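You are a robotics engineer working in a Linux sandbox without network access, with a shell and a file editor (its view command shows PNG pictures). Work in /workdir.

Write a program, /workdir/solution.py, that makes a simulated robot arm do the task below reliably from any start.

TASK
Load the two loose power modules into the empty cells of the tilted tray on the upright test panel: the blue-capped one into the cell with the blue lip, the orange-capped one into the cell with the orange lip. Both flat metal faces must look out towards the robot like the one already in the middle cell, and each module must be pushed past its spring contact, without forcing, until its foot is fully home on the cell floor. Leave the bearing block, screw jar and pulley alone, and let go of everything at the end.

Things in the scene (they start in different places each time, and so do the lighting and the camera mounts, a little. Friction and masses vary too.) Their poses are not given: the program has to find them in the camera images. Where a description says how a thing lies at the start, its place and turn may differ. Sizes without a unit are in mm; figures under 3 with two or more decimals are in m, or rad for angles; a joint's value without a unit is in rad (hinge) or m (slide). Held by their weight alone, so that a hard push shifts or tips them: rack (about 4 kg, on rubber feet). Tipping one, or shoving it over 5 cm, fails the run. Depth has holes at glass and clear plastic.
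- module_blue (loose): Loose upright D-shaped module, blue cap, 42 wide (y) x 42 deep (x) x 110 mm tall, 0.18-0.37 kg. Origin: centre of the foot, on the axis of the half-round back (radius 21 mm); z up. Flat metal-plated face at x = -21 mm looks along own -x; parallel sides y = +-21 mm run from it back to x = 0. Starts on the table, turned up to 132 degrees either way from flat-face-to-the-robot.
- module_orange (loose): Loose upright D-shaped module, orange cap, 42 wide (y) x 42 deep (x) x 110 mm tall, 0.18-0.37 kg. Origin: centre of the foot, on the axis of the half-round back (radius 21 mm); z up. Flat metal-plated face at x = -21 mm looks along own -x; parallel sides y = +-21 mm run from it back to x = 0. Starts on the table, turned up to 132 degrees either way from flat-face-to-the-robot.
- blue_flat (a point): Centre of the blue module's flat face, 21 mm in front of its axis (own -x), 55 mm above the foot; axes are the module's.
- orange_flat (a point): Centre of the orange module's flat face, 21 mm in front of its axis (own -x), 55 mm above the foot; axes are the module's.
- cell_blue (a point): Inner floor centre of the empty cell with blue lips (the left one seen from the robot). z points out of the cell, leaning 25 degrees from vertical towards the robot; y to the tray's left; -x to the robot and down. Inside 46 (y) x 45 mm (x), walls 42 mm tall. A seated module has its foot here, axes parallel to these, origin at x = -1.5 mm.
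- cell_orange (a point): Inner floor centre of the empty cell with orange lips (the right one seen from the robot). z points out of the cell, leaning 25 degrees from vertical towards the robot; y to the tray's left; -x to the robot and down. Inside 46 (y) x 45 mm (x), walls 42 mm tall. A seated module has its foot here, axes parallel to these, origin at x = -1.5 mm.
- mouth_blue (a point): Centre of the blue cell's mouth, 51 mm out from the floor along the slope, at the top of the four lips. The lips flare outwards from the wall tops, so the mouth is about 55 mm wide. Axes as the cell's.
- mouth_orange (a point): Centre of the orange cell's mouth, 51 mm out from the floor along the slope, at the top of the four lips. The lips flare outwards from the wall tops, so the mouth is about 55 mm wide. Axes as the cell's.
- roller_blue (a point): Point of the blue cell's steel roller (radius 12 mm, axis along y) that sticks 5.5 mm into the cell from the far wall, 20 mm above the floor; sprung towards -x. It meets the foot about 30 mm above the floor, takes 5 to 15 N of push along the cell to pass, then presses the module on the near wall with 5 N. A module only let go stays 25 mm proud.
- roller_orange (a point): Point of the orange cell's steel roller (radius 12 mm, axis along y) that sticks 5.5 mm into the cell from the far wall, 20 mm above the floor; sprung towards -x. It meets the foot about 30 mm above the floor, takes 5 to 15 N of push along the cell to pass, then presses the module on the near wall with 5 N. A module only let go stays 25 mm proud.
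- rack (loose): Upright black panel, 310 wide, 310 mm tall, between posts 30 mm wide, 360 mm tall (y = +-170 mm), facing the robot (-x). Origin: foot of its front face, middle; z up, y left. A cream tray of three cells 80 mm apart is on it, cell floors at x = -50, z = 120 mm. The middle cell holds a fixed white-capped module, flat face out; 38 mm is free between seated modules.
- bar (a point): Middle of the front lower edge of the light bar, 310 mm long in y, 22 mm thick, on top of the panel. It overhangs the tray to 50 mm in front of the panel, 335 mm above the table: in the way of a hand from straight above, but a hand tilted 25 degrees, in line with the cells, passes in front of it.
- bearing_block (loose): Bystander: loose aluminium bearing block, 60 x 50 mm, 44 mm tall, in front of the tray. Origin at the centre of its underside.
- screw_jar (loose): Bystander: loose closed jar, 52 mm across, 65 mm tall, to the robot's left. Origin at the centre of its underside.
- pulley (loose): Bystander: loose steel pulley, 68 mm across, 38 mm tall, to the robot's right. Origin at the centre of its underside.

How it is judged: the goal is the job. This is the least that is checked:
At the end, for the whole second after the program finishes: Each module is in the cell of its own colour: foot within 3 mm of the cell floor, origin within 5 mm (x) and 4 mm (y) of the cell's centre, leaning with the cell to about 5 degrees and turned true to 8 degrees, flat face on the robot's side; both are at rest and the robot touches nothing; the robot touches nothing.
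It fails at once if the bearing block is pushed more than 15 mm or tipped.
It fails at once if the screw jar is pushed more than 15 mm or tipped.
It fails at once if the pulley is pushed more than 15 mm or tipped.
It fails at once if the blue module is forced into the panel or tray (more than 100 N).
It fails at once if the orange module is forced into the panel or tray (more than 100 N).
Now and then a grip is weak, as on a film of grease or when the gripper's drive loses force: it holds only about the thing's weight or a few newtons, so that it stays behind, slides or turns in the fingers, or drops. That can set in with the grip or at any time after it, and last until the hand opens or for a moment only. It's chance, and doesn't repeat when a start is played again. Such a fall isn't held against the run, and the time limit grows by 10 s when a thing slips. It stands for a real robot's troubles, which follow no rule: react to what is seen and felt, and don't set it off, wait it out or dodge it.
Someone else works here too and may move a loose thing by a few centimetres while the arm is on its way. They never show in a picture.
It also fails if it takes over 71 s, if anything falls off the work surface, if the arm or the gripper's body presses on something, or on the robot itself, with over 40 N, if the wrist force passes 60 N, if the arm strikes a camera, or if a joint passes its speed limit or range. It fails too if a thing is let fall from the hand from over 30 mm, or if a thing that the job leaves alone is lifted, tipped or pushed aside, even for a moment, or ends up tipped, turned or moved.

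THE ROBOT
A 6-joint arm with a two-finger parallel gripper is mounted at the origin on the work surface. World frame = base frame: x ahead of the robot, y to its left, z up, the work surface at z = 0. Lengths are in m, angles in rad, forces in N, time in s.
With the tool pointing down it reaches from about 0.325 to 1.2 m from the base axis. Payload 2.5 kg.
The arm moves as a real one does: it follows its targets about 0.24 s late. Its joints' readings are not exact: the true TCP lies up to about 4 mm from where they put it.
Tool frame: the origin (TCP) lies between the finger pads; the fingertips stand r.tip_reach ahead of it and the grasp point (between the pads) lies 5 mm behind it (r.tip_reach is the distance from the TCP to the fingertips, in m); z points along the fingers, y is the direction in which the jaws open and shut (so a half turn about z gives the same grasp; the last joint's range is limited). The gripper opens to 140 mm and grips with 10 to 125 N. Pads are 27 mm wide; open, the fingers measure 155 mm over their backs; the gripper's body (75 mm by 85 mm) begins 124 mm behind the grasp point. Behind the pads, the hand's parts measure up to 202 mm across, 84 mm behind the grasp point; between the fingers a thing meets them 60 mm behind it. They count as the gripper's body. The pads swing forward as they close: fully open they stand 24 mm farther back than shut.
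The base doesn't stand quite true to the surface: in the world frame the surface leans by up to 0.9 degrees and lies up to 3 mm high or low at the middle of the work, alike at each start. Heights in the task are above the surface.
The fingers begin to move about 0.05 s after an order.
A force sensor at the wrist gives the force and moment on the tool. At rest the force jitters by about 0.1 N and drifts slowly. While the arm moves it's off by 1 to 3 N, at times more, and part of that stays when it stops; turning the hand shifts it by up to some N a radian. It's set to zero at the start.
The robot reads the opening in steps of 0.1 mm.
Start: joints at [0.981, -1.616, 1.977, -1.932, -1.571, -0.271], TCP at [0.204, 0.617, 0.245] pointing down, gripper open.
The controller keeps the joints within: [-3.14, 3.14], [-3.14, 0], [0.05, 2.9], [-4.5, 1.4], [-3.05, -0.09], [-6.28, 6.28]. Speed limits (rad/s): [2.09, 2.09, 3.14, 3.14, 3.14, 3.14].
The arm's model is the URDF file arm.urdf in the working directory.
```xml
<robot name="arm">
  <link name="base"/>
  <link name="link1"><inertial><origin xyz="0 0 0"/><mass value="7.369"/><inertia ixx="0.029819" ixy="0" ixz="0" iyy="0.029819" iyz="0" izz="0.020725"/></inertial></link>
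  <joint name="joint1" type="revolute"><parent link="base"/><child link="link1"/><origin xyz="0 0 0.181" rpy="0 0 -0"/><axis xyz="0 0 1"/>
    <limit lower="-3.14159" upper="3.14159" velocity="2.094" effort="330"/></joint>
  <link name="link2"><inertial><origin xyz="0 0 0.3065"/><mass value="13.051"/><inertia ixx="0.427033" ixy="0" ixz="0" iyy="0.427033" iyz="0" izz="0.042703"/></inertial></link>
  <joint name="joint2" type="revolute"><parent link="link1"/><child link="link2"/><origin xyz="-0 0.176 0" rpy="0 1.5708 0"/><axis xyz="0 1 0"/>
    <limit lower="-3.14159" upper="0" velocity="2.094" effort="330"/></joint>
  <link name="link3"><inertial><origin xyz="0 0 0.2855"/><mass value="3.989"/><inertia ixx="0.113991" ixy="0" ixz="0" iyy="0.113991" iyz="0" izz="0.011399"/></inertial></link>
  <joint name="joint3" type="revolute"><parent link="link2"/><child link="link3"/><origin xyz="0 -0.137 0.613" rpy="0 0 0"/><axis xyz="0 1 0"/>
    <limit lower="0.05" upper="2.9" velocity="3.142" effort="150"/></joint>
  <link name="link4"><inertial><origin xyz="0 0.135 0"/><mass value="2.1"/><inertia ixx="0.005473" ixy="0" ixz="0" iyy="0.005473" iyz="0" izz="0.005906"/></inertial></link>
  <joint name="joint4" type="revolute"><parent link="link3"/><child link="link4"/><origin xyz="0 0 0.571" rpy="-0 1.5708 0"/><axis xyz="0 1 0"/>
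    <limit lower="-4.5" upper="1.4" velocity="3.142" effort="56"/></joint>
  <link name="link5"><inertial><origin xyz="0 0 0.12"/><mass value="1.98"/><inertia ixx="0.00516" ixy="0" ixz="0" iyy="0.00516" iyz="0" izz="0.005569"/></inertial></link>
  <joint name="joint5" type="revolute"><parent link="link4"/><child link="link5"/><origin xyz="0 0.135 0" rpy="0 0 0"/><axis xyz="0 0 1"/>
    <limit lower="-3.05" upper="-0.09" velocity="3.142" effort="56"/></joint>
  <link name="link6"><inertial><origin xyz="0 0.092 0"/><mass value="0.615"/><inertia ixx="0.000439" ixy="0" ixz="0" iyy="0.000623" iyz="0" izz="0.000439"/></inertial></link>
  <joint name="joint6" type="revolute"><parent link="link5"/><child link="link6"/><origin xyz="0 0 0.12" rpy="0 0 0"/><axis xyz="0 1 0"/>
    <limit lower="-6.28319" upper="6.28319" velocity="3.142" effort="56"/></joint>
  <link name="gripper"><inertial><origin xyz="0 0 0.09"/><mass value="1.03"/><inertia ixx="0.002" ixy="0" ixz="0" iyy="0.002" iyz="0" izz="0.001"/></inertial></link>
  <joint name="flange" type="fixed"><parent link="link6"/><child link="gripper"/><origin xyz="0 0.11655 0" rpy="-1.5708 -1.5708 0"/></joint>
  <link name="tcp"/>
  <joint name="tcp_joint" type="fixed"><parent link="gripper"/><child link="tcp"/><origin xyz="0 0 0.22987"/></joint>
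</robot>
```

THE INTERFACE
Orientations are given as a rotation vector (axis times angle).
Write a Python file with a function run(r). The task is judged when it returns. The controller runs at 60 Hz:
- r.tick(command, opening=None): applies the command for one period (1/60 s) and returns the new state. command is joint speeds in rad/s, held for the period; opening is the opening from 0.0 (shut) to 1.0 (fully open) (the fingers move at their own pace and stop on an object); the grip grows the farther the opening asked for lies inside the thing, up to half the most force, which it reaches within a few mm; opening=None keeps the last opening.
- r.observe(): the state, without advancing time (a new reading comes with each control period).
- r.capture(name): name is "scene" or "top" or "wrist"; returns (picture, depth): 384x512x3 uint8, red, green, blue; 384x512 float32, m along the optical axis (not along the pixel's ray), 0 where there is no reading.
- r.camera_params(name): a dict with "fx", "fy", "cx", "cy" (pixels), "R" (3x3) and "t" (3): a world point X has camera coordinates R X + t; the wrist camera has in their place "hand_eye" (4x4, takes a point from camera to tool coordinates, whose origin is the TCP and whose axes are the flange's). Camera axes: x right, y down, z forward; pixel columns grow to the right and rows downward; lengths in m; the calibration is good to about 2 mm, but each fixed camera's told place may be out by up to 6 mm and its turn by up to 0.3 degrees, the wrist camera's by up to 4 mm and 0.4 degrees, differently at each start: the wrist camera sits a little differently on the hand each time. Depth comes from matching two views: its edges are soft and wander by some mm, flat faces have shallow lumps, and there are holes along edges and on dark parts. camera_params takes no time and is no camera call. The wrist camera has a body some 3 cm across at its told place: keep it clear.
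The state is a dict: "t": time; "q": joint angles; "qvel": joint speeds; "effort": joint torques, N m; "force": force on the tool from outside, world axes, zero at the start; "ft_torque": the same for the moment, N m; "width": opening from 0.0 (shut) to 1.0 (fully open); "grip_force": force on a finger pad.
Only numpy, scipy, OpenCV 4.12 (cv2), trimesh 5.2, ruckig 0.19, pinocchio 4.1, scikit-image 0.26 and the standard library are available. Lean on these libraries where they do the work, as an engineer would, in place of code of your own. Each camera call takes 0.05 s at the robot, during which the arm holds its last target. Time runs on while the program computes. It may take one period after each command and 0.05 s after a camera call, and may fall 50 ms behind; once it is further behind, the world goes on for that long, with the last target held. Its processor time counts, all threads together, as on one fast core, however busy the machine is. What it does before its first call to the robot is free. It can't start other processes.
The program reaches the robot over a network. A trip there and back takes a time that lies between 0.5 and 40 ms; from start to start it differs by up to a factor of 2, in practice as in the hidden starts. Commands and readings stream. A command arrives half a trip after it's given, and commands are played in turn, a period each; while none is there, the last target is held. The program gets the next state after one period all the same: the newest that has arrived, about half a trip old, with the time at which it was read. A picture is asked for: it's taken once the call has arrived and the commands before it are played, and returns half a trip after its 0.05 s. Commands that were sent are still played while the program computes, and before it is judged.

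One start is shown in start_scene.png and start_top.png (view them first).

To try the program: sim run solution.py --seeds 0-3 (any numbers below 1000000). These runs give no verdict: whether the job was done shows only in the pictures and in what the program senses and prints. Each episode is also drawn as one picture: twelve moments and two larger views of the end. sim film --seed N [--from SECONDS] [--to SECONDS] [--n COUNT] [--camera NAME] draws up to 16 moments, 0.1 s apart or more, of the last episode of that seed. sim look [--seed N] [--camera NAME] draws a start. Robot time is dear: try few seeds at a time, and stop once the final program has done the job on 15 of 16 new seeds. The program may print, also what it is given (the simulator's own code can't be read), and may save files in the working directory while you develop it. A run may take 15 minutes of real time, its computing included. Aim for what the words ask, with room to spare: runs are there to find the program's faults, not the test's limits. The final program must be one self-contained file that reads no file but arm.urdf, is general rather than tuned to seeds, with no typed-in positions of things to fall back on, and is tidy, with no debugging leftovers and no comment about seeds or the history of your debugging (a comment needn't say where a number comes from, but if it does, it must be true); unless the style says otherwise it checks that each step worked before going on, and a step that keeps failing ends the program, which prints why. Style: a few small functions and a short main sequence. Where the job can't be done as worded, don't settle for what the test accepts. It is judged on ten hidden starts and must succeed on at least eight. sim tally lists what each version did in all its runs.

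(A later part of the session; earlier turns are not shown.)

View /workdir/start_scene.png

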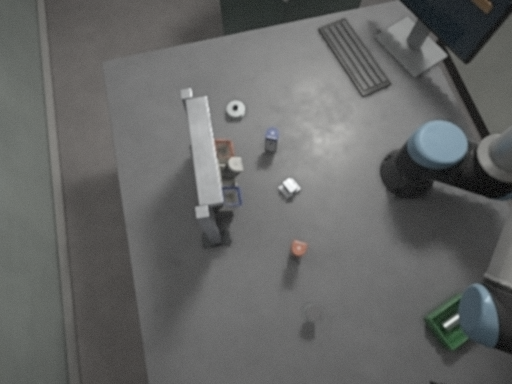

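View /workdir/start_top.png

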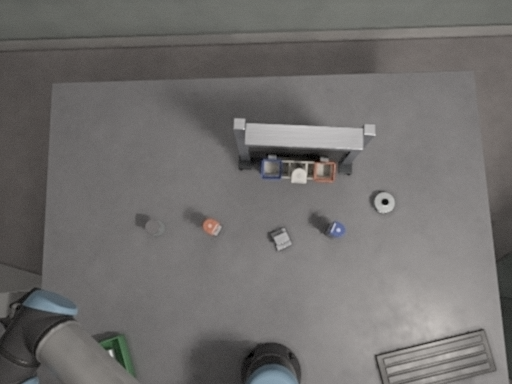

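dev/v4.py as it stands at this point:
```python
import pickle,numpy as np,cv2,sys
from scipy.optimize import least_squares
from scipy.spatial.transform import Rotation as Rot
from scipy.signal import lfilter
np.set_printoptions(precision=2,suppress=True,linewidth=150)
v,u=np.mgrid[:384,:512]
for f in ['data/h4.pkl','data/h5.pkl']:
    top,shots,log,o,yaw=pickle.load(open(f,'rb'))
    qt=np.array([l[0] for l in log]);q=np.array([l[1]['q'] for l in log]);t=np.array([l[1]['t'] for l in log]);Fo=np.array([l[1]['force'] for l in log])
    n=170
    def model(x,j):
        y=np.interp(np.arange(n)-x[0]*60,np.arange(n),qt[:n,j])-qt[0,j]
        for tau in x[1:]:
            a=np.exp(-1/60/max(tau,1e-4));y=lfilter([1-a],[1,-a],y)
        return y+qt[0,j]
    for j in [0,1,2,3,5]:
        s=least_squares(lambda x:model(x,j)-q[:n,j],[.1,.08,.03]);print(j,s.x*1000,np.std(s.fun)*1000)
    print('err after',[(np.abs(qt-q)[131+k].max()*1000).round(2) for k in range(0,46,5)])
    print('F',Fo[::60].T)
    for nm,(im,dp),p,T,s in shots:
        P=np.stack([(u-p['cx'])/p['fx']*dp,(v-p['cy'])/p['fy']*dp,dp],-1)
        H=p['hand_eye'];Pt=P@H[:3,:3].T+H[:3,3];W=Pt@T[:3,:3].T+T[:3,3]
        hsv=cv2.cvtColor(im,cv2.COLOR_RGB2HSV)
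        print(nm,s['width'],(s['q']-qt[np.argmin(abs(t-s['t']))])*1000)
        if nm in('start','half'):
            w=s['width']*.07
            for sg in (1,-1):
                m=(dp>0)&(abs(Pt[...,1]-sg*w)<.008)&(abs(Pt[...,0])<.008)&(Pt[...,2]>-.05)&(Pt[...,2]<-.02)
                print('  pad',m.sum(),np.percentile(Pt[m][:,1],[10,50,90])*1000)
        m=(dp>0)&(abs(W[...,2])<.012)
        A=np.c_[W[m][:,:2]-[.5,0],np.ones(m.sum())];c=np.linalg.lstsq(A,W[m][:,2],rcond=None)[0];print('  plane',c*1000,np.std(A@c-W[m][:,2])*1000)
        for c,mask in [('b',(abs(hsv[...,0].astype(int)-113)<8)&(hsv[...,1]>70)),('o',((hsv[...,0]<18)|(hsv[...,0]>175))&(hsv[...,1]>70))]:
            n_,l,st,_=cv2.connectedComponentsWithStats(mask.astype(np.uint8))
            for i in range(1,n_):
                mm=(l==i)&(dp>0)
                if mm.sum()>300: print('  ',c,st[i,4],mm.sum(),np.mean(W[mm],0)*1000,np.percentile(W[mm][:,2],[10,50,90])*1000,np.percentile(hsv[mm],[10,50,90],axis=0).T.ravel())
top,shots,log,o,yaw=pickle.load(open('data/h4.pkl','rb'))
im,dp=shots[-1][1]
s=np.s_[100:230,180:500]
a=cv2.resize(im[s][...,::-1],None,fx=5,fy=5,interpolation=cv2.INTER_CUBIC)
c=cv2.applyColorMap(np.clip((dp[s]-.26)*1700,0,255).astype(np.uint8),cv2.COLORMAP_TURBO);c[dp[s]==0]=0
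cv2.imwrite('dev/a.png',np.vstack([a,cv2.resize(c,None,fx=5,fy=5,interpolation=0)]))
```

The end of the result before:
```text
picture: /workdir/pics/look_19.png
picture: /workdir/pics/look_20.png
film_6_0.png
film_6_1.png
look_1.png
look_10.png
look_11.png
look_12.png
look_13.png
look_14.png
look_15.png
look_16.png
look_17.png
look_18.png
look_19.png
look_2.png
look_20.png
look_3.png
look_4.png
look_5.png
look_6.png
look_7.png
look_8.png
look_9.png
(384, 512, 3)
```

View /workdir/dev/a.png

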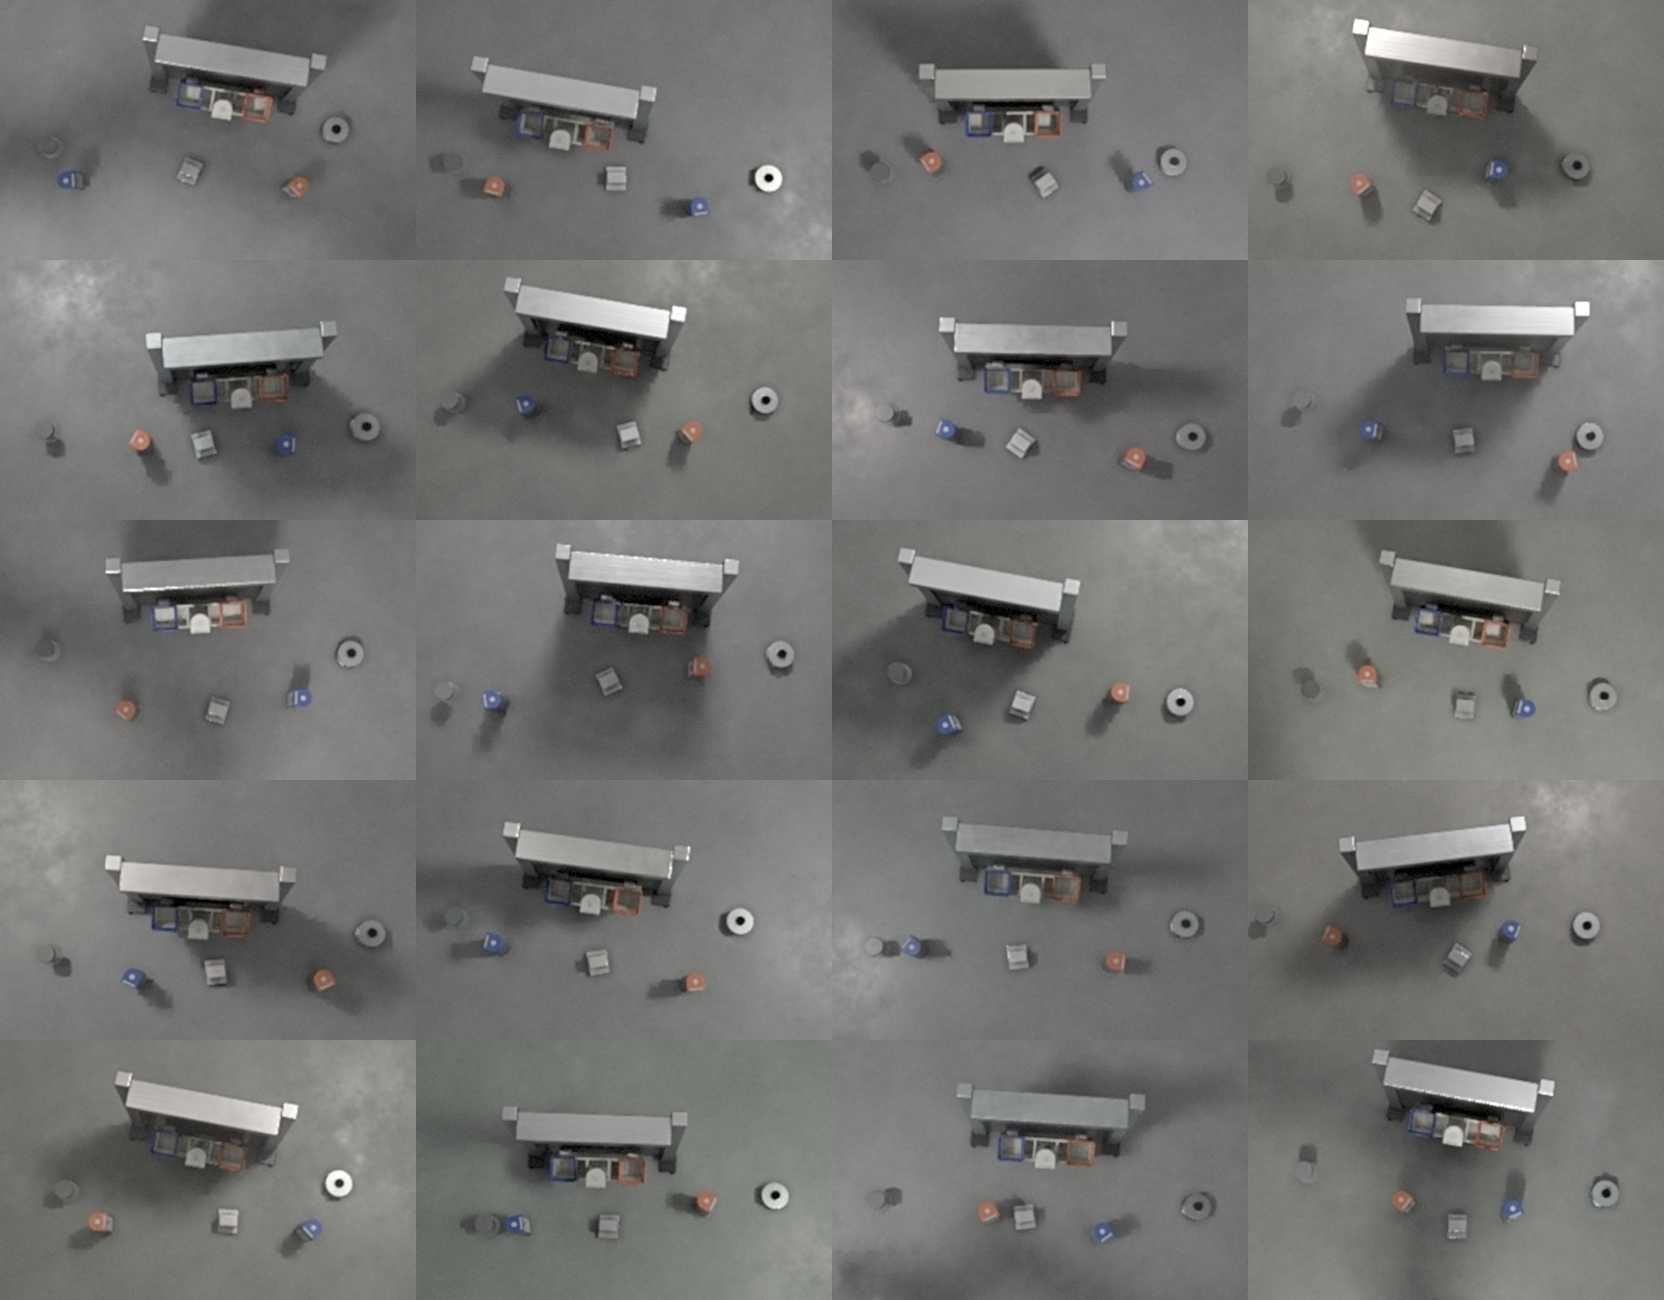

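```bash
cd /workdir; cat > dev/v5.py <<'E'
import pickle,numpy as np,cv2
from scipy.spatial.transform import Rotation as Rot
v,u=np.mgrid[:384,:512]
def rect(shot,T):
    nm,(im,dp),p,Tt,s=shot
    C=np.linalg.inv(Tt@p['hand_eye'])@T
    K=np.array([[p['fx'],0,p['cx']],[0,p['fy'],p['cy']],[0,0,1]])
    S=np.array([[1e-4,0,-.04],[0,1e-4,-.04],[0,0,1]])
    o=cv2.warpPerspective(im,K@C[:3,[0,1,3]]@S,(800,800),flags=cv2.WARP_INVERSE_MAP|cv2.INTER_CUBIC)[...,::-1].copy()
    for i in range(0,800,50): o[i,::4]=0;o[::4,i]=0
    return o
top,shots,log,o,yaw=pickle.load(open('data/h4.pkl','rb'))
T=np.eye(4);T[:3,:3]=Rot.from_euler('z',yaw).as_matrix();T[:3,3]=[.4567,-.2336,.1135]
a=rect(shots[5],T)
T[:3,:3]=Rot.from_euler('ZY',[yaw,-np.radians(25)]).as_matrix();T[:3,3]=[.552,.129,.166]
b=rect(shots[-1],T)
cv2.imwrite('dev/a.png',np.hstack([a,b]))
nm,(im,dp),p,Tt,s=shots[-1]
P=np.stack([(u-p['cx'])/p['fx']*dp,(v-p['cy'])/p['fy']*dp,dp],-1);C=np.linalg.inv(T)@Tt@p['hand_eye'];L=P@C[:3,:3].T+C[:3,3]
hsv=cv2.cvtColor(im,cv2.COLOR_RGB2HSV)
for nm,m in [('floor',(abs(L[...,0]+.003)<.01)&(abs(L[...,1])<.012)),('white',(abs(L[...,0])<.012)&(abs(L[...,1]+.08)<.012)),('lip',(abs(hsv[...,0].astype(int)-113)<8)&(hsv[...,1]>70)&(abs(L[...,2])<.02))]:
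    print(nm,np.percentile(L[m&(dp>0)][:,2],[10,50,90])*1000)
E
python3 dev/v5.py
```

View /workdir/dev/a.png

```text
floor [-45.03042741 254.08472901 260.37541798]
white [63.93487212 64.85375415 65.79875214]
lip [-8.2183643   1.42471956  4.82822178]
```

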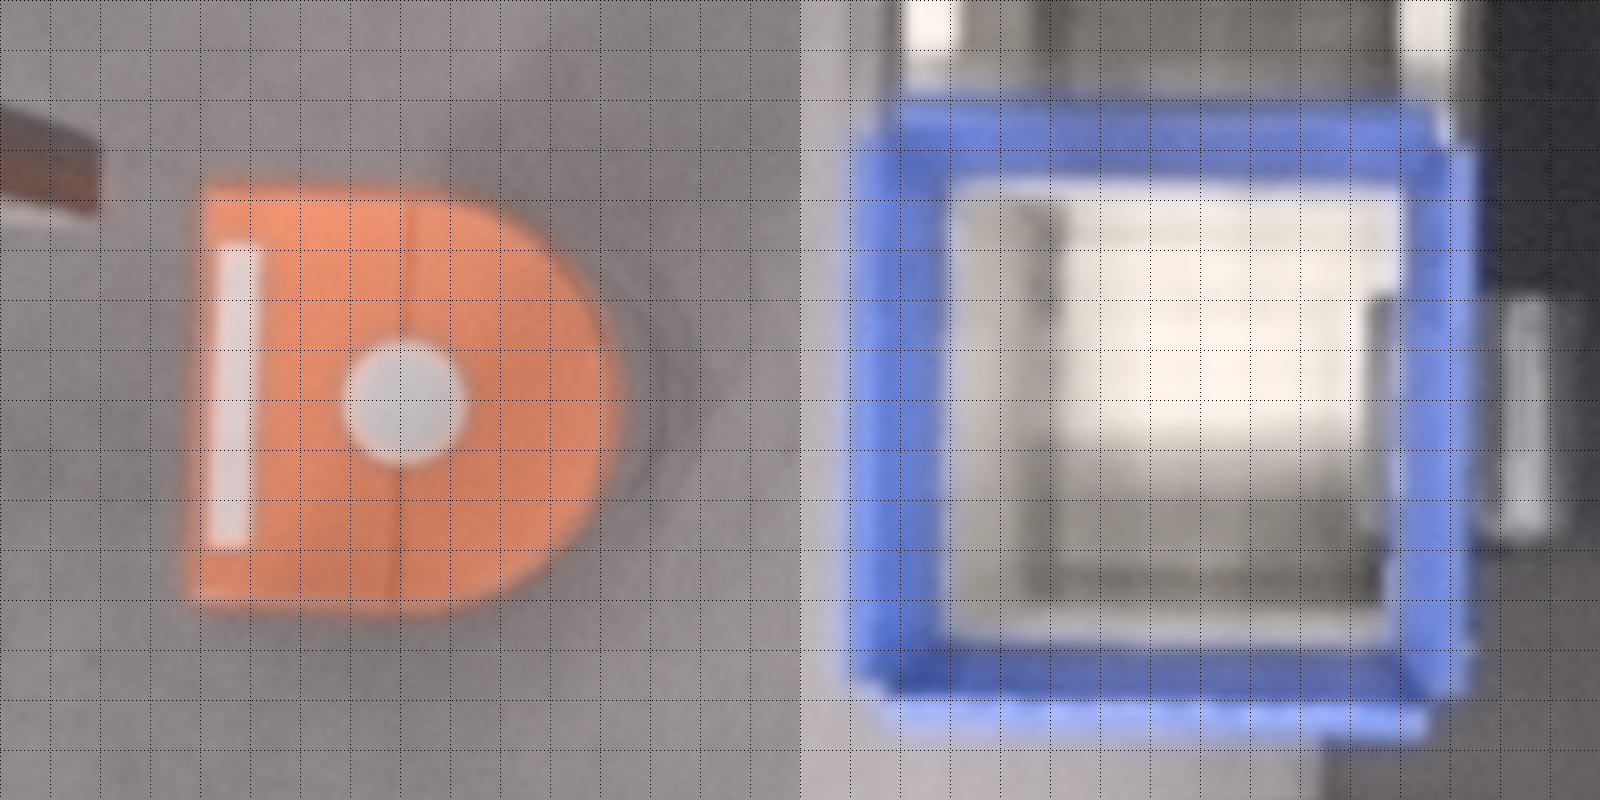

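```bash
cd /workdir; cat > solution.py <<'E'
"""Load the blue and the orange power module into their cells of the tilted tray.

The top camera gives the rough layout, the wrist camera every pose that has to be
exact, and the wrist force steers the push into the cell. Poses are 4x4 matrices in
the table's frame; lengths are in m.
"""
import cv2
import numpy as np
import pinocchio as pin
from scipy.optimize import least_squares
from scipy.spatial import cKDTree

cv2.setNumThreads(1)

RATE = 60
LEAD = 0.12                      # s of the arm's lag that is cancelled by feed-forward
HUE = {"blue": 113, "orange": 8}
CELL_Y = {"blue": 0.08, "orange": -0.08}
CELL_TILT = np.radians(25)
HEIGHT = 0.110                   # of a module
LIP_Z = 0.0465                   # middle of the lips above the cell floor
GRIP_Z = 0.088                   # TCP above the foot: the fingertips stay above the jar
GRIP_GAP = 0.062                 # opening with which the fingers straddle a module
TRAVEL_Z = 0.25                  # TCP height at which a held module clears the table's things
ATTEMPTS = 6


class Setback(Exception):
    """A step did not work; the module's state has to be looked at again."""


# ---------------------------------------------------------------- geometry

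def frame(x=0.0, y=0.0, z=0.0, yaw=0.0, pitch=0.0, roll=0.0):
    return pin.SE3(pin.rpy.rpyToMatrix(roll, pitch, yaw), np.array([x, y, z], float)).homogeneous


def inv(pose):
    return np.linalg.inv(pose)


def apply(pose, points):
    return points @ pose[:3, :3].T + pose[:3, 3]


def heading(pose):
    return np.arctan2(-pose[0, 1], pose[1, 1])


def swing(axis):
    """Rotation vector of the shortest turn that takes z to the axis."""
    normal = np.array([-axis[1], axis[0], 0.0])
    return normal * np.arctan2(np.linalg.norm(normal), axis[2]) / (np.linalg.norm(normal) + 1e-12)


def to_coords(pose):
    """Tool pose as position, lean and yaw: interpolating these never winds up the wrist."""
    lean = swing(-pose[:3, 2])
    upright = pin.exp3(-lean) @ pose[:3, :3]
    return np.r_[pose[:3, 3], lean[:2], np.arctan2(upright[1, 0], upright[0, 0])]


def from_coords(c):
    turn = pin.exp3(np.array([c[3], c[4], 0.0])) @ pin.rpy.rpyToMatrix(np.pi, 0.0, c[5])
    return pin.SE3(turn, c[:3].copy()).homogeneous


def fit_plane(points):
    """Frame whose xy plane fits the points; its origin is on the z axis."""
    design = np.c_[points[:, :2], np.ones(len(points))]
    keep = np.ones(len(points), bool)
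    for _ in range(4):
        a, b, c = np.linalg.lstsq(design[keep], points[keep, 2], rcond=None)[0]
        error = abs(design @ [a, b, c] - points[:, 2])
        keep = error <= 3 * np.median(error)
    return frame(z=c, pitch=-np.arctan(a), roll=np.arctan(b))


def cell_of(rack, y):
    return rack @ frame(-0.05, y, 0.12, pitch=-CELL_TILT)


# ---------------------------------------------------------------- the arm

class Arm:
    """Cartesian motion, gripper and force sensing on top of the joint-speed interface."""

    def __init__(self, robot):
        self.model = pin.buildModelFromUrdf("arm.urdf")
        self.data = self.model.createData()
        self.tcp = self.model.getFrameId("tcp")
        self.lower = np.array([-3.14, -3.14, 0.05, -4.5, -3.05, -6.28]) + 0.05
        self.upper = np.array([3.14, 0.0, 2.9, 1.4, -0.09, 6.28]) - 0.05
        self.robot = robot
        self.state = robot.observe()
        self.goal = self.state["q"].copy()       # where the arm should be
        self.sent = self.goal.copy()             # the controller's target
        self.opening = 1.0
        self.base = np.eye(4)                    # the base in the table's frame
        self.eye_shift = np.eye(4)               # correction to the told hand-eye pose

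    def fk(self, q):
        pin.framesForwardKinematics(self.model, self.data, q)
        return self.base @ self.data.oMf[self.tcp].homogeneous

    def ik(self, pose, q):
        for _ in range(40):
            now = self.fk(q)
            error = np.r_[pose[:3, 3] - now[:3, 3], pin.log3(pose[:3, :3] @ now[:3, :3].T)]
            if abs(error).max() < 1e-6:
                if np.all(q > self.lower) and np.all(q < self.upper):
                    return q
                break
            jacobian = pin.computeFrameJacobian(self.model, self.data, q, self.tcp, pin.LOCAL_WORLD_ALIGNED)
            step = np.linalg.solve(jacobian, (error.reshape(2, 3) @ self.base[:3, :3]).ravel())
            q = q + step * min(1.0, 0.4 / abs(step).max())
        raise Setback("a pose is out of reach")

    def pose(self):
        return self.fk(self.state["q"])

    def force(self):
        return self.base[:3, :3] @ self.state["force"]

    def gap(self):
        return 0.14 * self.state["width"]

    def step(self, q):
        limit = 0.85 * self.model.velocityLimit
        speed = np.clip((q + LEAD * RATE * (q - self.goal) - self.sent) * RATE, -limit, limit)
        self.goal, self.sent = q, self.sent + speed / RATE
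        self.state = self.robot.tick(speed, self.opening)

    def wait(self, seconds):
        """Hold still; returns the mean force."""
        forces = []
        for _ in range(round(seconds * RATE)):
            self.step(self.goal)
            forces.append(self.force())
        return np.mean(forces, axis=0)

    def settle(self):
        for _ in range(RATE):
            self.step(self.goal)
            if abs(self.state["q"] - self.goal).max() < 4e-4:
                break

    def plan(self, poses, speed, stretch=1.0):
        """Joint path along straight minimum-jerk legs whose ends overlap to round the corners."""
        corners = np.array([to_coords(p) for p in (self.fk(self.goal), *poses)])
        legs = np.diff(corners, axis=0)
        length, angle = np.linalg.norm(legs[:, :3], axis=1), np.linalg.norm(legs[:, 3:], axis=1)
        spans = stretch * np.max([1.9 * length / speed, np.sqrt(3.2 * length), 0.85 * angle,
                                  np.sqrt(0.8 * angle), np.full(len(legs), 0.15)], axis=0)
        starts = np.r_[0, np.cumsum(spans[:-1] - 0.4 * np.minimum(spans[:-1], spans[1:]))]
        times = np.arange(1, (starts[-1] + spans[-1]) * RATE + 1) / RATE
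        u = np.clip((times[:, None] - starts) / spans, 0, 1)
        path = [self.goal]
        for coords in corners[0] + u**3 * (10 - 15 * u + 6 * u**2) @ legs:
            path.append(self.ik(from_coords(coords), path[-1]))
        load = (abs(np.diff(path, axis=0)) * RATE / self.model.velocityLimit).max()
        return path[1:] if load < 0.7 else self.plan(poses, speed, stretch * load / 0.65)

    def move(self, *poses, speed=0.55, max_force=20.0):
        """Pass near the poses and stop at the last; backs off from anything it meets."""
        path, start_force = [self.goal] + self.plan(poses, speed), self.force()
        for i, q in enumerate(path):
            self.step(q)
            if np.linalg.norm(self.force() - start_force) > max_force:
                self.goal = path[max(0, i - RATE // 3)]
                self.settle()
                raise Setback("the hand met something on its way")
        self.settle()

    def set_gap(self, gap):
        self.opening = gap / 0.14

    def grip(self, gap):
        """Drive the fingers to the gap, wait until they stop, and return the gap reached."""
        self.set_gap(gap)
        self.wait(0.2)
        for _ in range(20):
            before = self.gap()
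            self.wait(0.1)
            if abs(self.gap() - before) < 3e-4:
                break
        return self.gap()


# ---------------------------------------------------------------- vision

class View:
    """One picture with the table-frame point of each pixel (NaN where depth is missing)."""

    def __init__(self, arm, name):
        self.image, self.depth = arm.robot.capture(name)
        p = arm.robot.camera_params(name)
        self.matrix = np.array([[p["fx"], 0, p["cx"]], [0, p["fy"], p["cy"]], [0, 0, 1]])
        if name == "wrist":
            self.camera = arm.pose() @ arm.eye_shift @ p["hand_eye"]
        else:
            self.camera = inv(pin.SE3(np.array(p["R"]), np.array(p["t"])).homogeneous)
        rows, columns = np.indices(self.depth.shape, np.float32)
        z = np.where(self.depth > 0, self.depth, np.nan)
        self.seen = np.dstack([(columns - p["cx"]) / p["fx"] * z, (rows - p["cy"]) / p["fy"] * z, z])

    def points(self, pose=np.eye(4)):
        """The pixels' points in the given frame."""
        return cv2.transform(self.seen, (inv(pose) @ self.camera)[:3])

    def coloured(self, colour):
        hue, saturation, value = cv2.split(cv2.cvtColor(cv2.blur(self.image, (2, 2)), cv2.COLOR_RGB2HSV))
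        return (abs((hue.astype(np.int16) - HUE[colour] + 90) % 180 - 90) <= 9) & (saturation > 50) & (value > 20)

    def tint(self, colour):
        """How strongly each pixel leans to the colour, whatever its brightness."""
        red, green, blue = cv2.split(self.image.astype(np.float32))
        return (blue - red if colour == "blue" else red - blue) / (red + green + blue + 30)

    def sample(self, layer, pose, points):
        """Values of an image layer where a grid of points, given in the pose's frame, appears."""
        pixels = apply(inv(self.camera) @ pose, points) @ self.matrix.T
        pixels = (pixels[..., :2] / pixels[..., 2:]).astype(np.float32)
        return cv2.remap(layer, pixels, None, cv2.INTER_LINEAR)


def biggest_blob(mask, least):
    count, labels, stats, _ = cv2.connectedComponentsWithStats(mask.astype(np.uint8))
    areas = stats[1:, cv2.CC_STAT_AREA]
    return labels == 1 + areas.argmax() if count > 1 and areas.max() >= least else None


def pattern(half, painted, counted):
    """Grid of points on a plane, 1 mm apart, with the paint expected there and where it counts."""
    x, y = np.mgrid[-half:half + 1, -half:half + 1].astype(float)
    return np.dstack([x, y, 0 * x]) / 1000, np.clip(0.5 + painted(x, y) / 2, 0, 1), counted(x, y)


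def box_distance(x, y, half_x, half_y):
    return np.maximum(abs(x) - half_x, abs(y) - half_y)


# A cap has a white dot on its axis and a white stripe along the flat face; the lips are a square ring.
CAP = pattern(21, lambda x, y: np.minimum(np.hypot(x, y) - 6.3, box_distance(x + 17, y, 2.2, 15.3)),
              lambda x, y: np.where(x < 0, box_distance(x, y, 20.5, 19), np.hypot(x, y) - 19) < 0)
LIPS = pattern(35, lambda x, y: np.minimum(box_distance(x, y, 22.5, 23), -box_distance(x, y, 30.7, 31.2)),
               lambda x, y: box_distance(x, y, 18, 18) > 0)


def match(view, colour, pose, template, reach, turns):
    """Slide and turn the pose in its own xy plane until the template fits; returns it and the correlation."""
    grid, paint, counted = template
    tint = cv2.GaussianBlur(view.tint(colour), (0, 0), 0.8)
    wide = pattern(len(grid) // 2 + reach, np.add, np.add)[0]
    starts = []
    for turn in turns:
        patch = view.sample(tint, pose @ frame(yaw=turn), wide)
        scores = cv2.matchTemplate(patch, paint.astype(np.float32), cv2.TM_CCOEFF_NORMED, mask=counted.astype(np.uint8))
        _, best, _, (j, i) = cv2.minMaxLoc(np.nan_to_num(scores, posinf=0, neginf=0))
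        starts.append((best, turn, (i - reach) / 1000, (j - reach) / 1000))
    _, turn, x, y = max(starts)
    pose = pose @ frame(yaw=turn) @ frame(x, y)
    hidden = view.sample(view.points(pose)[..., 2], pose, grid) > 0.015
    counted = counted & ~cv2.dilate(hidden.astype(np.uint8), np.ones((5, 5))).astype(bool)
    if counted.sum() < 500:
        return pose, 0.0

    def unit(values):
        values = values[counted] - values[counted].mean()
        return values / (np.linalg.norm(values) + 1e-9)

    def misfit(p):
        return unit(view.sample(tint, pose @ frame(p[0], p[1], yaw=p[2]), grid)) - unit(paint)

    def slopes(p):
        return np.transpose([(misfit(p + d) - misfit(p - d)) / (2 * d.sum()) for d in np.diag([3e-4, 3e-4, 0.015])])

    fit = least_squares(misfit, np.zeros(3), slopes, x_scale=[0.001, 0.001, 0.05], max_nfev=6)
    return pose @ frame(fit.x[0], fit.x[1], yaw=fit.x[2]), 1 - fit.cost


def find_module(view, colour, guess, reach, slack):
    """Pose of a module that is about parallel to the guess, from its cap, and its lean from the guess."""
    top = guess @ frame(z=HEIGHT)
    points = view.points(top)
    near = (np.hypot(points[..., 0], points[..., 1]) < reach + 0.03) & (abs(points[..., 2]) < slack)
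    blob = biggest_blob(view.coloured(colour) & near, 300)
    if blob is None:
        return None, None
    top = top @ frame(*np.median(points[blob][:, :2], axis=0), np.percentile(points[blob][:, 2], 60))
    top, _ = match(view, colour, top, CAP, 10, np.radians(np.arange(0, 360, 15)))
    points = view.points(top)
    face = points[(np.hypot(points[..., 0], points[..., 1]) < 0.016) & (abs(points[..., 2]) < 0.012)]
    if len(face) < 100:
        return None, None
    plane = fit_plane(face)
    top, score = match(view, colour, top @ frame(z=plane[2, 3]), CAP, 2, [0.0])
    print("   cap", colour, round(score, 2), np.degrees(swing(plane[:3, 2])).round(1))  # DEV
    if score < 0.6:
        return None, None
    return top @ frame(z=-HEIGHT), swing(plane[:3, 2])


def find_rack(view, colour, rack):
    """The rack's pose from the lips of one cell, given where it was last seen."""
    lips = cell_of(rack, CELL_Y[colour]) @ frame(z=LIP_Z)
    for reach, slack, turns in ((45, 0.03, np.radians([-10, -5, 0, 5, 10])), (3, 0.01, [0.0])):
        points = view.points(lips)
        near = (abs(points[..., :2]).max(axis=2) < 0.035 + reach / 1000) & (abs(points[..., 2]) < slack)
        painted = points[view.coloured(colour) & near]
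        if len(painted) < 300:
            raise Setback(f"the {colour} lips are not in sight")
        lips, score = match(view, colour, lips @ frame(z=np.median(painted[:, 2])), LIPS, reach, turns)
        lips = frame(*lips[:3, 3], yaw=heading(lips), pitch=-CELL_TILT)
    print("   lips", colour, round(score, 2), (lips[:3, 3] * 1000).round(1), np.degrees(heading(lips)).round(2))  # DEV
    if score < 0.6:
        raise Setback(f"the {colour} lips are not clear in the picture")
    return lips @ inv(cell_of(np.eye(4), CELL_Y[colour]) @ frame(z=LIP_Z))


def table_plane(view):
    points = view.points()[::6, ::6].reshape(-1, 3)
    return fit_plane(points[(abs(points[:, 2]) < 0.025) & (abs(points[:, 0] - 0.55) < 0.4) & (abs(points[:, 1]) < 0.55)])


def survey(arm):
    """Rough rack pose (from the light bar) and the places of the caps on the table, from the top camera."""
    view = View(arm, "top")
    view.camera = inv(table_plane(view)) @ view.camera
    points = view.points()
    area = (abs(points[..., 0] - 0.6) < 0.38) & (abs(points[..., 1]) < 0.5)
    bar = biggest_blob(area & (abs(points[..., 2] - 0.357) < 0.02), 1000)
    if bar is None:
        raise Setback("the rack is not in sight")
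    outline = points[bar][:, :2]
    across = np.linalg.eigh(np.cov(outline.T))[1][:, 0]
    rack = frame(*outline.mean(axis=0), yaw=np.arctan(across[1] / across[0])) @ frame(0.014)
    local = view.points(rack)
    tray = (local[..., 0] > -0.11) & (abs(local[..., 1]) < 0.14) & (local[..., 2] > 0.06)
    caps = {}
    for colour in HUE:
        blob = biggest_blob(view.coloured(colour) & area & ~tray & (points[..., 2] < 0.135), 12)
        if blob is not None:
            caps[colour] = np.median(points[blob], axis=0)
    return rack, caps


def centre_camera(arm):
    """Remove the wrist camera's sideways mounting error: the open pads lie evenly about the tool axis."""
    x, y, z = View(arm, "wrist").points(arm.pose()).transpose(2, 0, 1)
    pads = [y[(abs(y - side * arm.gap() / 2) < 0.009) & (abs(x) < 0.008) & (abs(z + 0.035) < 0.015)] for side in (1, -1)]
    if min(map(len, pads)) > 50:
        arm.eye_shift = frame(y=-np.mean([np.median(pad) for pad in pads]))


# ---------------------------------------------------------------- clearance

def hand_spheres(gap):
    """Rows of x, y, z, radius in the tool frame that cover the hand and its camera."""
    half = gap / 2
    chains = [[(0, 0, -0.165, 0.046), (0, 0, -0.23, 0.046), (0, 0, -0.28, 0.055), (0, 0, -0.40, 0.06)],
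              [(0.045, 0.018, -0.21, 0.025), (0.073, 0.018, -0.21, 0.025)]]
    for side in (1, -1):
        for x in (-0.008, 0.008):
            chains.append([(x, side * (half + 0.003), 0.007, 0.006), (x, side * (half + 0.006), -0.04, 0.008),
                           (x, side * (half + 0.022), -0.066, 0.01), (x, side * 0.057, -0.165, 0.01)])
    return np.vstack([np.linspace(a, b, 7) for chain in chains for a, b in zip(chain, chain[1:])])


def rack_boxes(rack, loaded):
    """The rack as (centre pose, half sizes): panel with posts, light bar, tray, seated modules."""
    boxes = [(rack @ frame(0.008, 0, 0.18), (0.023, 0.185, 0.18)), (rack @ frame(-0.02, 0, 0.346), (0.03, 0.155, 0.011)),
             (cell_of(rack, 0) @ frame(0.005, 0, 0.022), (0.036, 0.112, 0.031))]
    return boxes + [(cell_of(rack, y) @ frame(-0.0015, 0, 0.055), (0.021, 0.021, 0.055))
                    for y in [0] + [CELL_Y[colour] for colour in loaded]]


def clearance(poses, gap, boxes, things):
    """Least distance from the hand, at any of the poses, to the boxes and to a tree of points."""
    spheres = hand_spheres(gap)
    centres = np.array([apply(pose, spheres[:, :3]) for pose in poses])
    distances = [things.query(centres, distance_upper_bound=0.1)[0]]
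    for centre, half in boxes:
        distances.append(np.linalg.norm(np.maximum(abs(apply(inv(centre), centres)) - half, 0), axis=-1))
    return (np.min(distances, axis=0) - spheres[:, 3]).min()


def things_around(view, module):
    """Tree of the points seen above the table, less those of the hand and of the module itself."""
    hand = cv2.dilate(((view.depth > 0) & (view.depth < 0.245)).astype(np.uint8), np.ones((15, 15))) > 0
    points = view.points()[::3, ::3][~hand[::3, ::3]]
    points = points[points[:, 2] > 0.012]
    own = np.all(abs(apply(inv(module @ frame(z=HEIGHT / 2)), points)) < [0.034, 0.034, 0.068], axis=1)
    return cKDTree(points[~own])


# ---------------------------------------------------------------- the job

def grip_frame(turn):
    """The tool in the frame of a module that it holds from the top; turn 0 is across the parallel sides."""
    return frame(-0.007 if turn == 0 else 0.0, 0, GRIP_Z, yaw=turn, roll=np.pi)


def choose_grip(module, boxes, things):
    """The grip across the sides if there is room for it, else the roomier one across face and back."""
    grips = [grip_frame(turn) for turn in (0, np.pi / 2, -np.pi / 2)]
    room = [clearance([module @ frame(z=z) @ grip for z in np.arange(0, 0.17, 0.02)], GRIP_GAP, boxes, things)
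            for grip in grips]
    print("   room", np.round(room, 3))  # DEV
    if max(room) < 0.002:
        raise Setback("there is no room for the hand round the module")
    return grips[0 if room[0] > 0.008 else np.argmax(room)]


def raised(pose, z=TRAVEL_Z):
    return frame(z=max(0.0, z - pose[2, 3])) @ pose


def hover(arm, rack, place):
    """Look down on a place on the table, keeping the hand in front of the rack."""
    x, y, _ = apply(inv(rack), place)
    arm.set_gap(GRIP_GAP)
    arm.move(raised(arm.fk(arm.goal)), rack @ frame(min(x - 0.03, -0.19), y, TRAVEL_Z, roll=np.pi))
    return View(arm, "wrist")


def in_hand(arm, colour, held):
    """The held module's pose in the tool frame as seen now, and its lean from the pose expected."""
    if abs(arm.gap() - 0.042) > 0.008:
        raise Setback(f"the {colour} module is not in the hand")
    module, lean = find_module(View(arm, "wrist"), colour, arm.pose() @ held, 0.02, 0.06)
    if module is None:
        raise Setback(f"the {colour} cap is not to be seen in the hand")
    print("   held", ((inv(arm.pose()) @ module)[:3, 3] * 1000).round(1), np.degrees(heading(inv(arm.pose()) @ module)).round(1), arm.gap(), arm.state["grip_force"])  # DEV
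    return inv(arm.pose()) @ module, lean


def pick(arm, colour, module, grip):
    """Take a standing module and lift it a little; returns its pose in the tool frame."""
    arm.move(raised(module @ grip), module @ frame(z=0.055) @ grip)
    for _ in range(3):
        seen, _ = find_module(View(arm, "wrist"), colour, module, 0.06, 0.015)
        if seen is None:
            raise Setback(f"the {colour} module is no longer there")
        shift, module = np.linalg.norm((seen - module)[:3, 3]), seen
        if shift < 0.012:
            break
        raise Setback(f"the {colour} module has moved")
    arm.move(module @ frame(z=0.045) @ grip, module @ grip, speed=0.15, max_force=8)
    arm.grip(0.0)
    held, _ = in_hand(arm, colour, inv(grip))
    arm.move(frame(z=0.012) @ arm.fk(arm.goal))
    if np.linalg.norm((in_hand(arm, colour, held)[0] - held)[:3, 3]) > 0.003:
        arm.move(module @ grip)
        raise Setback(f"the {colour} module slipped on lifting")
    return held


def push_home(arm, cell, held):
    """Feed the held module down the cell, yielding sideways; returns the foot's height at the end."""
    bias = arm.wait(0.15)
    target = inv(cell) @ arm.fk(arm.goal)
    velocity, stalled = np.zeros(3), 0
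    for _ in range(8 * RATE):
        force = cell[:3, :3].T @ (arm.force() - bias)
        height = (inv(cell) @ arm.pose() @ held)[2, 3]
        speed, most = np.interp(height, [0.003, 0.010], [0.006, 0.022]), np.interp(height, [0.006, 0.012], [16, 30])
        sideways = 3e-4 * (force[:2] - np.clip(force[:2], -1.5, 1.5))
        wanted = np.r_[np.clip(sideways, -0.006, 0.006), -speed * np.clip(2 * (1 - force[2] / most), -1, 1)]
        velocity += 0.4 * (wanted - velocity)
        target[:3, 3] += velocity / RATE
        arm.step(arm.ik(cell @ target, arm.goal))
        TRACE.append((arm.state["t"], *(inv(cell) @ arm.pose() @ held)[:3, 3], *force, arm.gap(), arm.state["grip_force"]))  # DEV
        stalled = stalled + 1 if force[2] > 0.8 * most else 0
        if stalled > (0.15 if height < 0.004 else 1.5) * RATE or height < -0.005:
            break
    print("   push", round(height * 1000, 1), force.round(1))  # DEV
    return height


def insert(arm, colour, rack, held):
    """Carry the module to its cell and push it in; returns the rack's pose as seen from close by."""
    cell = cell_of(rack, CELL_Y[colour])
    outside = cell @ frame(-0.065, 0, 0.085) @ inv(held)
    arm.move(raised(arm.fk(arm.goal)), outside)
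    held, lean = in_hand(arm, colour, held)
    rack = find_rack(View(arm, "wrist"), colour, rack)
    cell = cell_of(rack, CELL_Y[colour])
    arm.move(cell @ frame(-0.0005, 0, 0.08) @ inv(held), cell @ frame(-0.0005, 0, 0.058) @ inv(held), max_force=10)
    push_home(arm, cell, held)
    arm.grip(GRIP_GAP)
    arm.move(cell @ frame(-0.0015, 0, 0.065) @ inv(held))
    module, _ = find_module(View(arm, "wrist"), colour, cell, 0.01, 0.045)
    print("   seated", ((inv(cell) @ module)[:3, 3] * 1000).round(1), np.degrees(heading(inv(cell) @ module)).round(1))  # DEV
    arm.move(cell @ frame(-0.065, 0, 0.085) @ inv(held))
    return rack


def run(r):
    arm = Arm(r)
    centre_camera(arm)
    rack, caps = survey(arm)
    loaded = []
    for colour in sorted(HUE, key=lambda c: -caps[c][1]):
        view = hover(arm, rack, caps[colour])
        if not loaded:
            level = inv(table_plane(view))
            arm.base, view.camera = level @ arm.base, level @ view.camera
        module, _ = find_module(view, colour, frame(*caps[colour][:2]), 0.08, 0.015)
        grip = choose_grip(module, rack_boxes(rack, loaded), things_around(view, module))
        held = pick(arm, colour, module, grip)
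        old = rack  # DEV
        rack = insert(arm, colour, rack, held)
        print("   rack", ((inv(old) @ rack)[:3, 3] * 1000).round(1), np.degrees(heading(inv(old) @ rack)).round(1), arm.state["t"])  # DEV
        loaded.append(colour)
E
cat > dev/tail.py <<'E'

import pickle, traceback, os, time
TRACE=[]
_run=run
class Proxy:
    def __init__(s,r): s.r=r;s.shots=[];s.log=[];s.tip_reach=r.tip_reach
    def tick(s,c,o=None):
        st=s.r.tick(c,o);s.log.append(st);return st
    def observe(s): return s.r.observe()
    def camera_params(s,n): return s.r.camera_params(n)
    def capture(s,n):
        o=s.r.capture(n);s.shots.append((n,o,s.r.camera_params(n),s.r.observe()));return o
def run(r):
    p=Proxy(r);name=f"data/r{int(time.time()*1000)%10**8}.pkl";print(name)
    try: _run(p)
    except Exception: print(traceback.format_exc()[-700:])
    pickle.dump((p.shots,p.log,TRACE),open(name,'wb'))
E
cat > dev/go.sh <<'E'
cat solution.py $2 dev/tail.py > dev/wrapped.py; sim run dev/wrapped.py --seeds $1
E
cat > dev/off.py <<'E'
import sys,pickle,time;sys.path.insert(0,'.')
from solution import *
import solution
np.set_printoptions(precision=4,suppress=True)
for f in ['data/h4.pkl','data/h5.pkl']:
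    top,shots,log,o,yaw=pickle.load(open(f,'rb'))
    class R:
        def observe(s): return s.st
        def capture(s,n): return (top[0],top[1]) if n=='top' else s.sh[1]
        def camera_params(s,n): return top[2] if n=='top' else s.sh[2]
    r=R();r.sh=shots[0];r.st=shots[0][4];arm=Arm(r);centre_camera(arm);print(arm.eye_shift[1,3])
    t=time.time();rack,caps=survey(arm);print(rack[:3,3],heading(rack),caps,time.time()-t)
    for i,sh in enumerate(shots[1:],1):
        r.sh=sh;arm.state=sh[4];t=time.time();v=View(arm,'wrist')
        if i<6:
            c='blue' if i<4 else 'orange';m,l=find_module(v,c,frame(*caps[c][:2]),.08,.015);print(m[:3,3],np.degrees(heading(m)),time.time()-t)
            if i in(2,4): t=time.time();choose_grip(m,rack_boxes(rack,[]),things_around(v,m));print(time.time()-t)
        else:
            for c in HUE: k=find_rack(v,c,rack);print(k[:3,3],time.time()-t)
E
python3 dev/off.py
```

```text
0.0033324547111988068
[0.6172 0.0709 0.    ] 0.17575888915105742 {'blue': array([0.4486, 0.1058, 0.0967], dtype=float32), 'orange': array([ 0.4482, -0.2247,  0.1018], dtype=float32)} 0.008368253707885742
   cap blue 0.91 [-0.   0.3  0. ]
[0.459  0.0999 0.0039] -27.08700227624686 0.05343270301818848
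   cap blue 0.92 [0.  0.9 0. ]
[0.4581 0.0996 0.0041] -27.147793451855836 0.04395413398742676
   room [ 0.009 -0.01  -0.01 ]
0.003576040267944336
   cap blue 0.94 [-0.   0.4  0. ]
[0.4581 0.0994 0.0043] -27.3074744863782 0.047205209732055664
   cap orange 0.94 [0.5 0.7 0. ]
[ 0.4577 -0.2366  0.0036] 12.422885114721074 0.05040311813354492
   room [0.057 0.049 0.049]
0.002656221389770508
   cap orange 0.97 [0.2 0.4 0. ]
[ 0.4578 -0.2366  0.0037] 12.253301443160193 0.04665732383728027
   lips blue 0.78 [547.5 126.2 165.5] 11.11
[0.6312 0.0611 0.0033] 0.055579185485839844
   lips orange 0.87 [578.2 -31.4 165.6] 10.25
[0.6325 0.0597 0.0034] 0.10890626907348633
   lips blue 0.86 [548.1 126.6 165.8] 10.77
[0.6315 0.061  0.0036] 0.05604243278503418
   lips orange 0.85 [579.2 -31.1 166. ] 11.04
[0.6323 0.0607 0.0039] 0.11203384399414062
   lips blue 0.92 [548.7 126.8 166.2] 11.18
[0.6325 0.0618 0.0041] 0.054343223571777344
   lips orange 0.79 [580.  -31.  166.2] 11.03
[0.6331 0.0609 0.0041] 0.1067044734954834
   lips blue 0.92 [548.8 126.4 166.7] 11.65
[0.6332 0.0622 0.0045] 0.05458188056945801
   lips orange 0.79 [579.8 -31.2 166.2] 11.11
[0.6328 0.0608 0.004 ] 0.10940003395080566
-0.0005995072424411774
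[ 0.6923 -0.0444  0.    ] -0.20039520610310496 {'blue': array([0.4495, 0.2084, 0.1054], dtype=float32), 'orange': array([ 0.5167, -0.0978,  0.1026], dtype=float32)} 0.006505727767944336
   cap blue 0.92 [ 0.4 -0.5  0. ]
[0.4418 0.2123 0.0064] 59.26857741593527 0.04227709770202637
   cap blue 0.93 [ 0.1 -0.4  0. ]
[0.4418 0.212  0.0062] 59.49187736280059 0.04508662223815918
   room [0.037 0.05  0.05 ]
0.002439737319946289
   cap blue 0.93 [ 0.4 -0.4  0. ]
[0.4416 0.2114 0.0059] 59.80385650025287 0.04472637176513672
   cap orange 0.93 [-0.5  0.5  0. ]
[ 0.5152 -0.0954  0.0053] -124.75572242255899 0.045081138610839844
   room [-0.001  0.014  0.014]
0.0048198699951171875
   cap orange 0.96 [-0.5  1.   0. ]
[ 0.515  -0.0958  0.005 ] -124.68618354866868 0.04443860054016113
   lips blue 0.77 [641.2  45.3 167.1] -10.37
[ 0.6953 -0.0459  0.005 ] 0.05652475357055664
   lips orange 0.86 [ 613.  -111.9  166.5] -11.54
[ 0.6973 -0.0475  0.0043] 0.11284589767456055
   lips blue 0.87 [642.   45.7 167.4] -10.04
[ 0.6966 -0.0452  0.0053] 0.054050445556640625
   lips orange 0.86 [ 613.9 -111.8  166.5] -10.69
[ 0.6972 -0.0461  0.0044] 0.10599827766418457
   lips blue 0.89 [642.8  45.8 167.3] -9.63
[ 0.6981 -0.0447  0.0052] 0.05383944511413574
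   lips orange 0.82 [ 614.9 -111.6  166.6] -10.28
[ 0.6977 -0.0453  0.0044] 0.10501694679260254
   lips blue 0.92 [642.9  45.3 167.4] -10.17
[ 0.6973 -0.0457  0.0052] 0.050325870513916016
   lips orange 0.79 [ 614.8 -111.9  166.7] -10.12
[ 0.6974 -0.0454  0.0045] 0.10240960121154785
```

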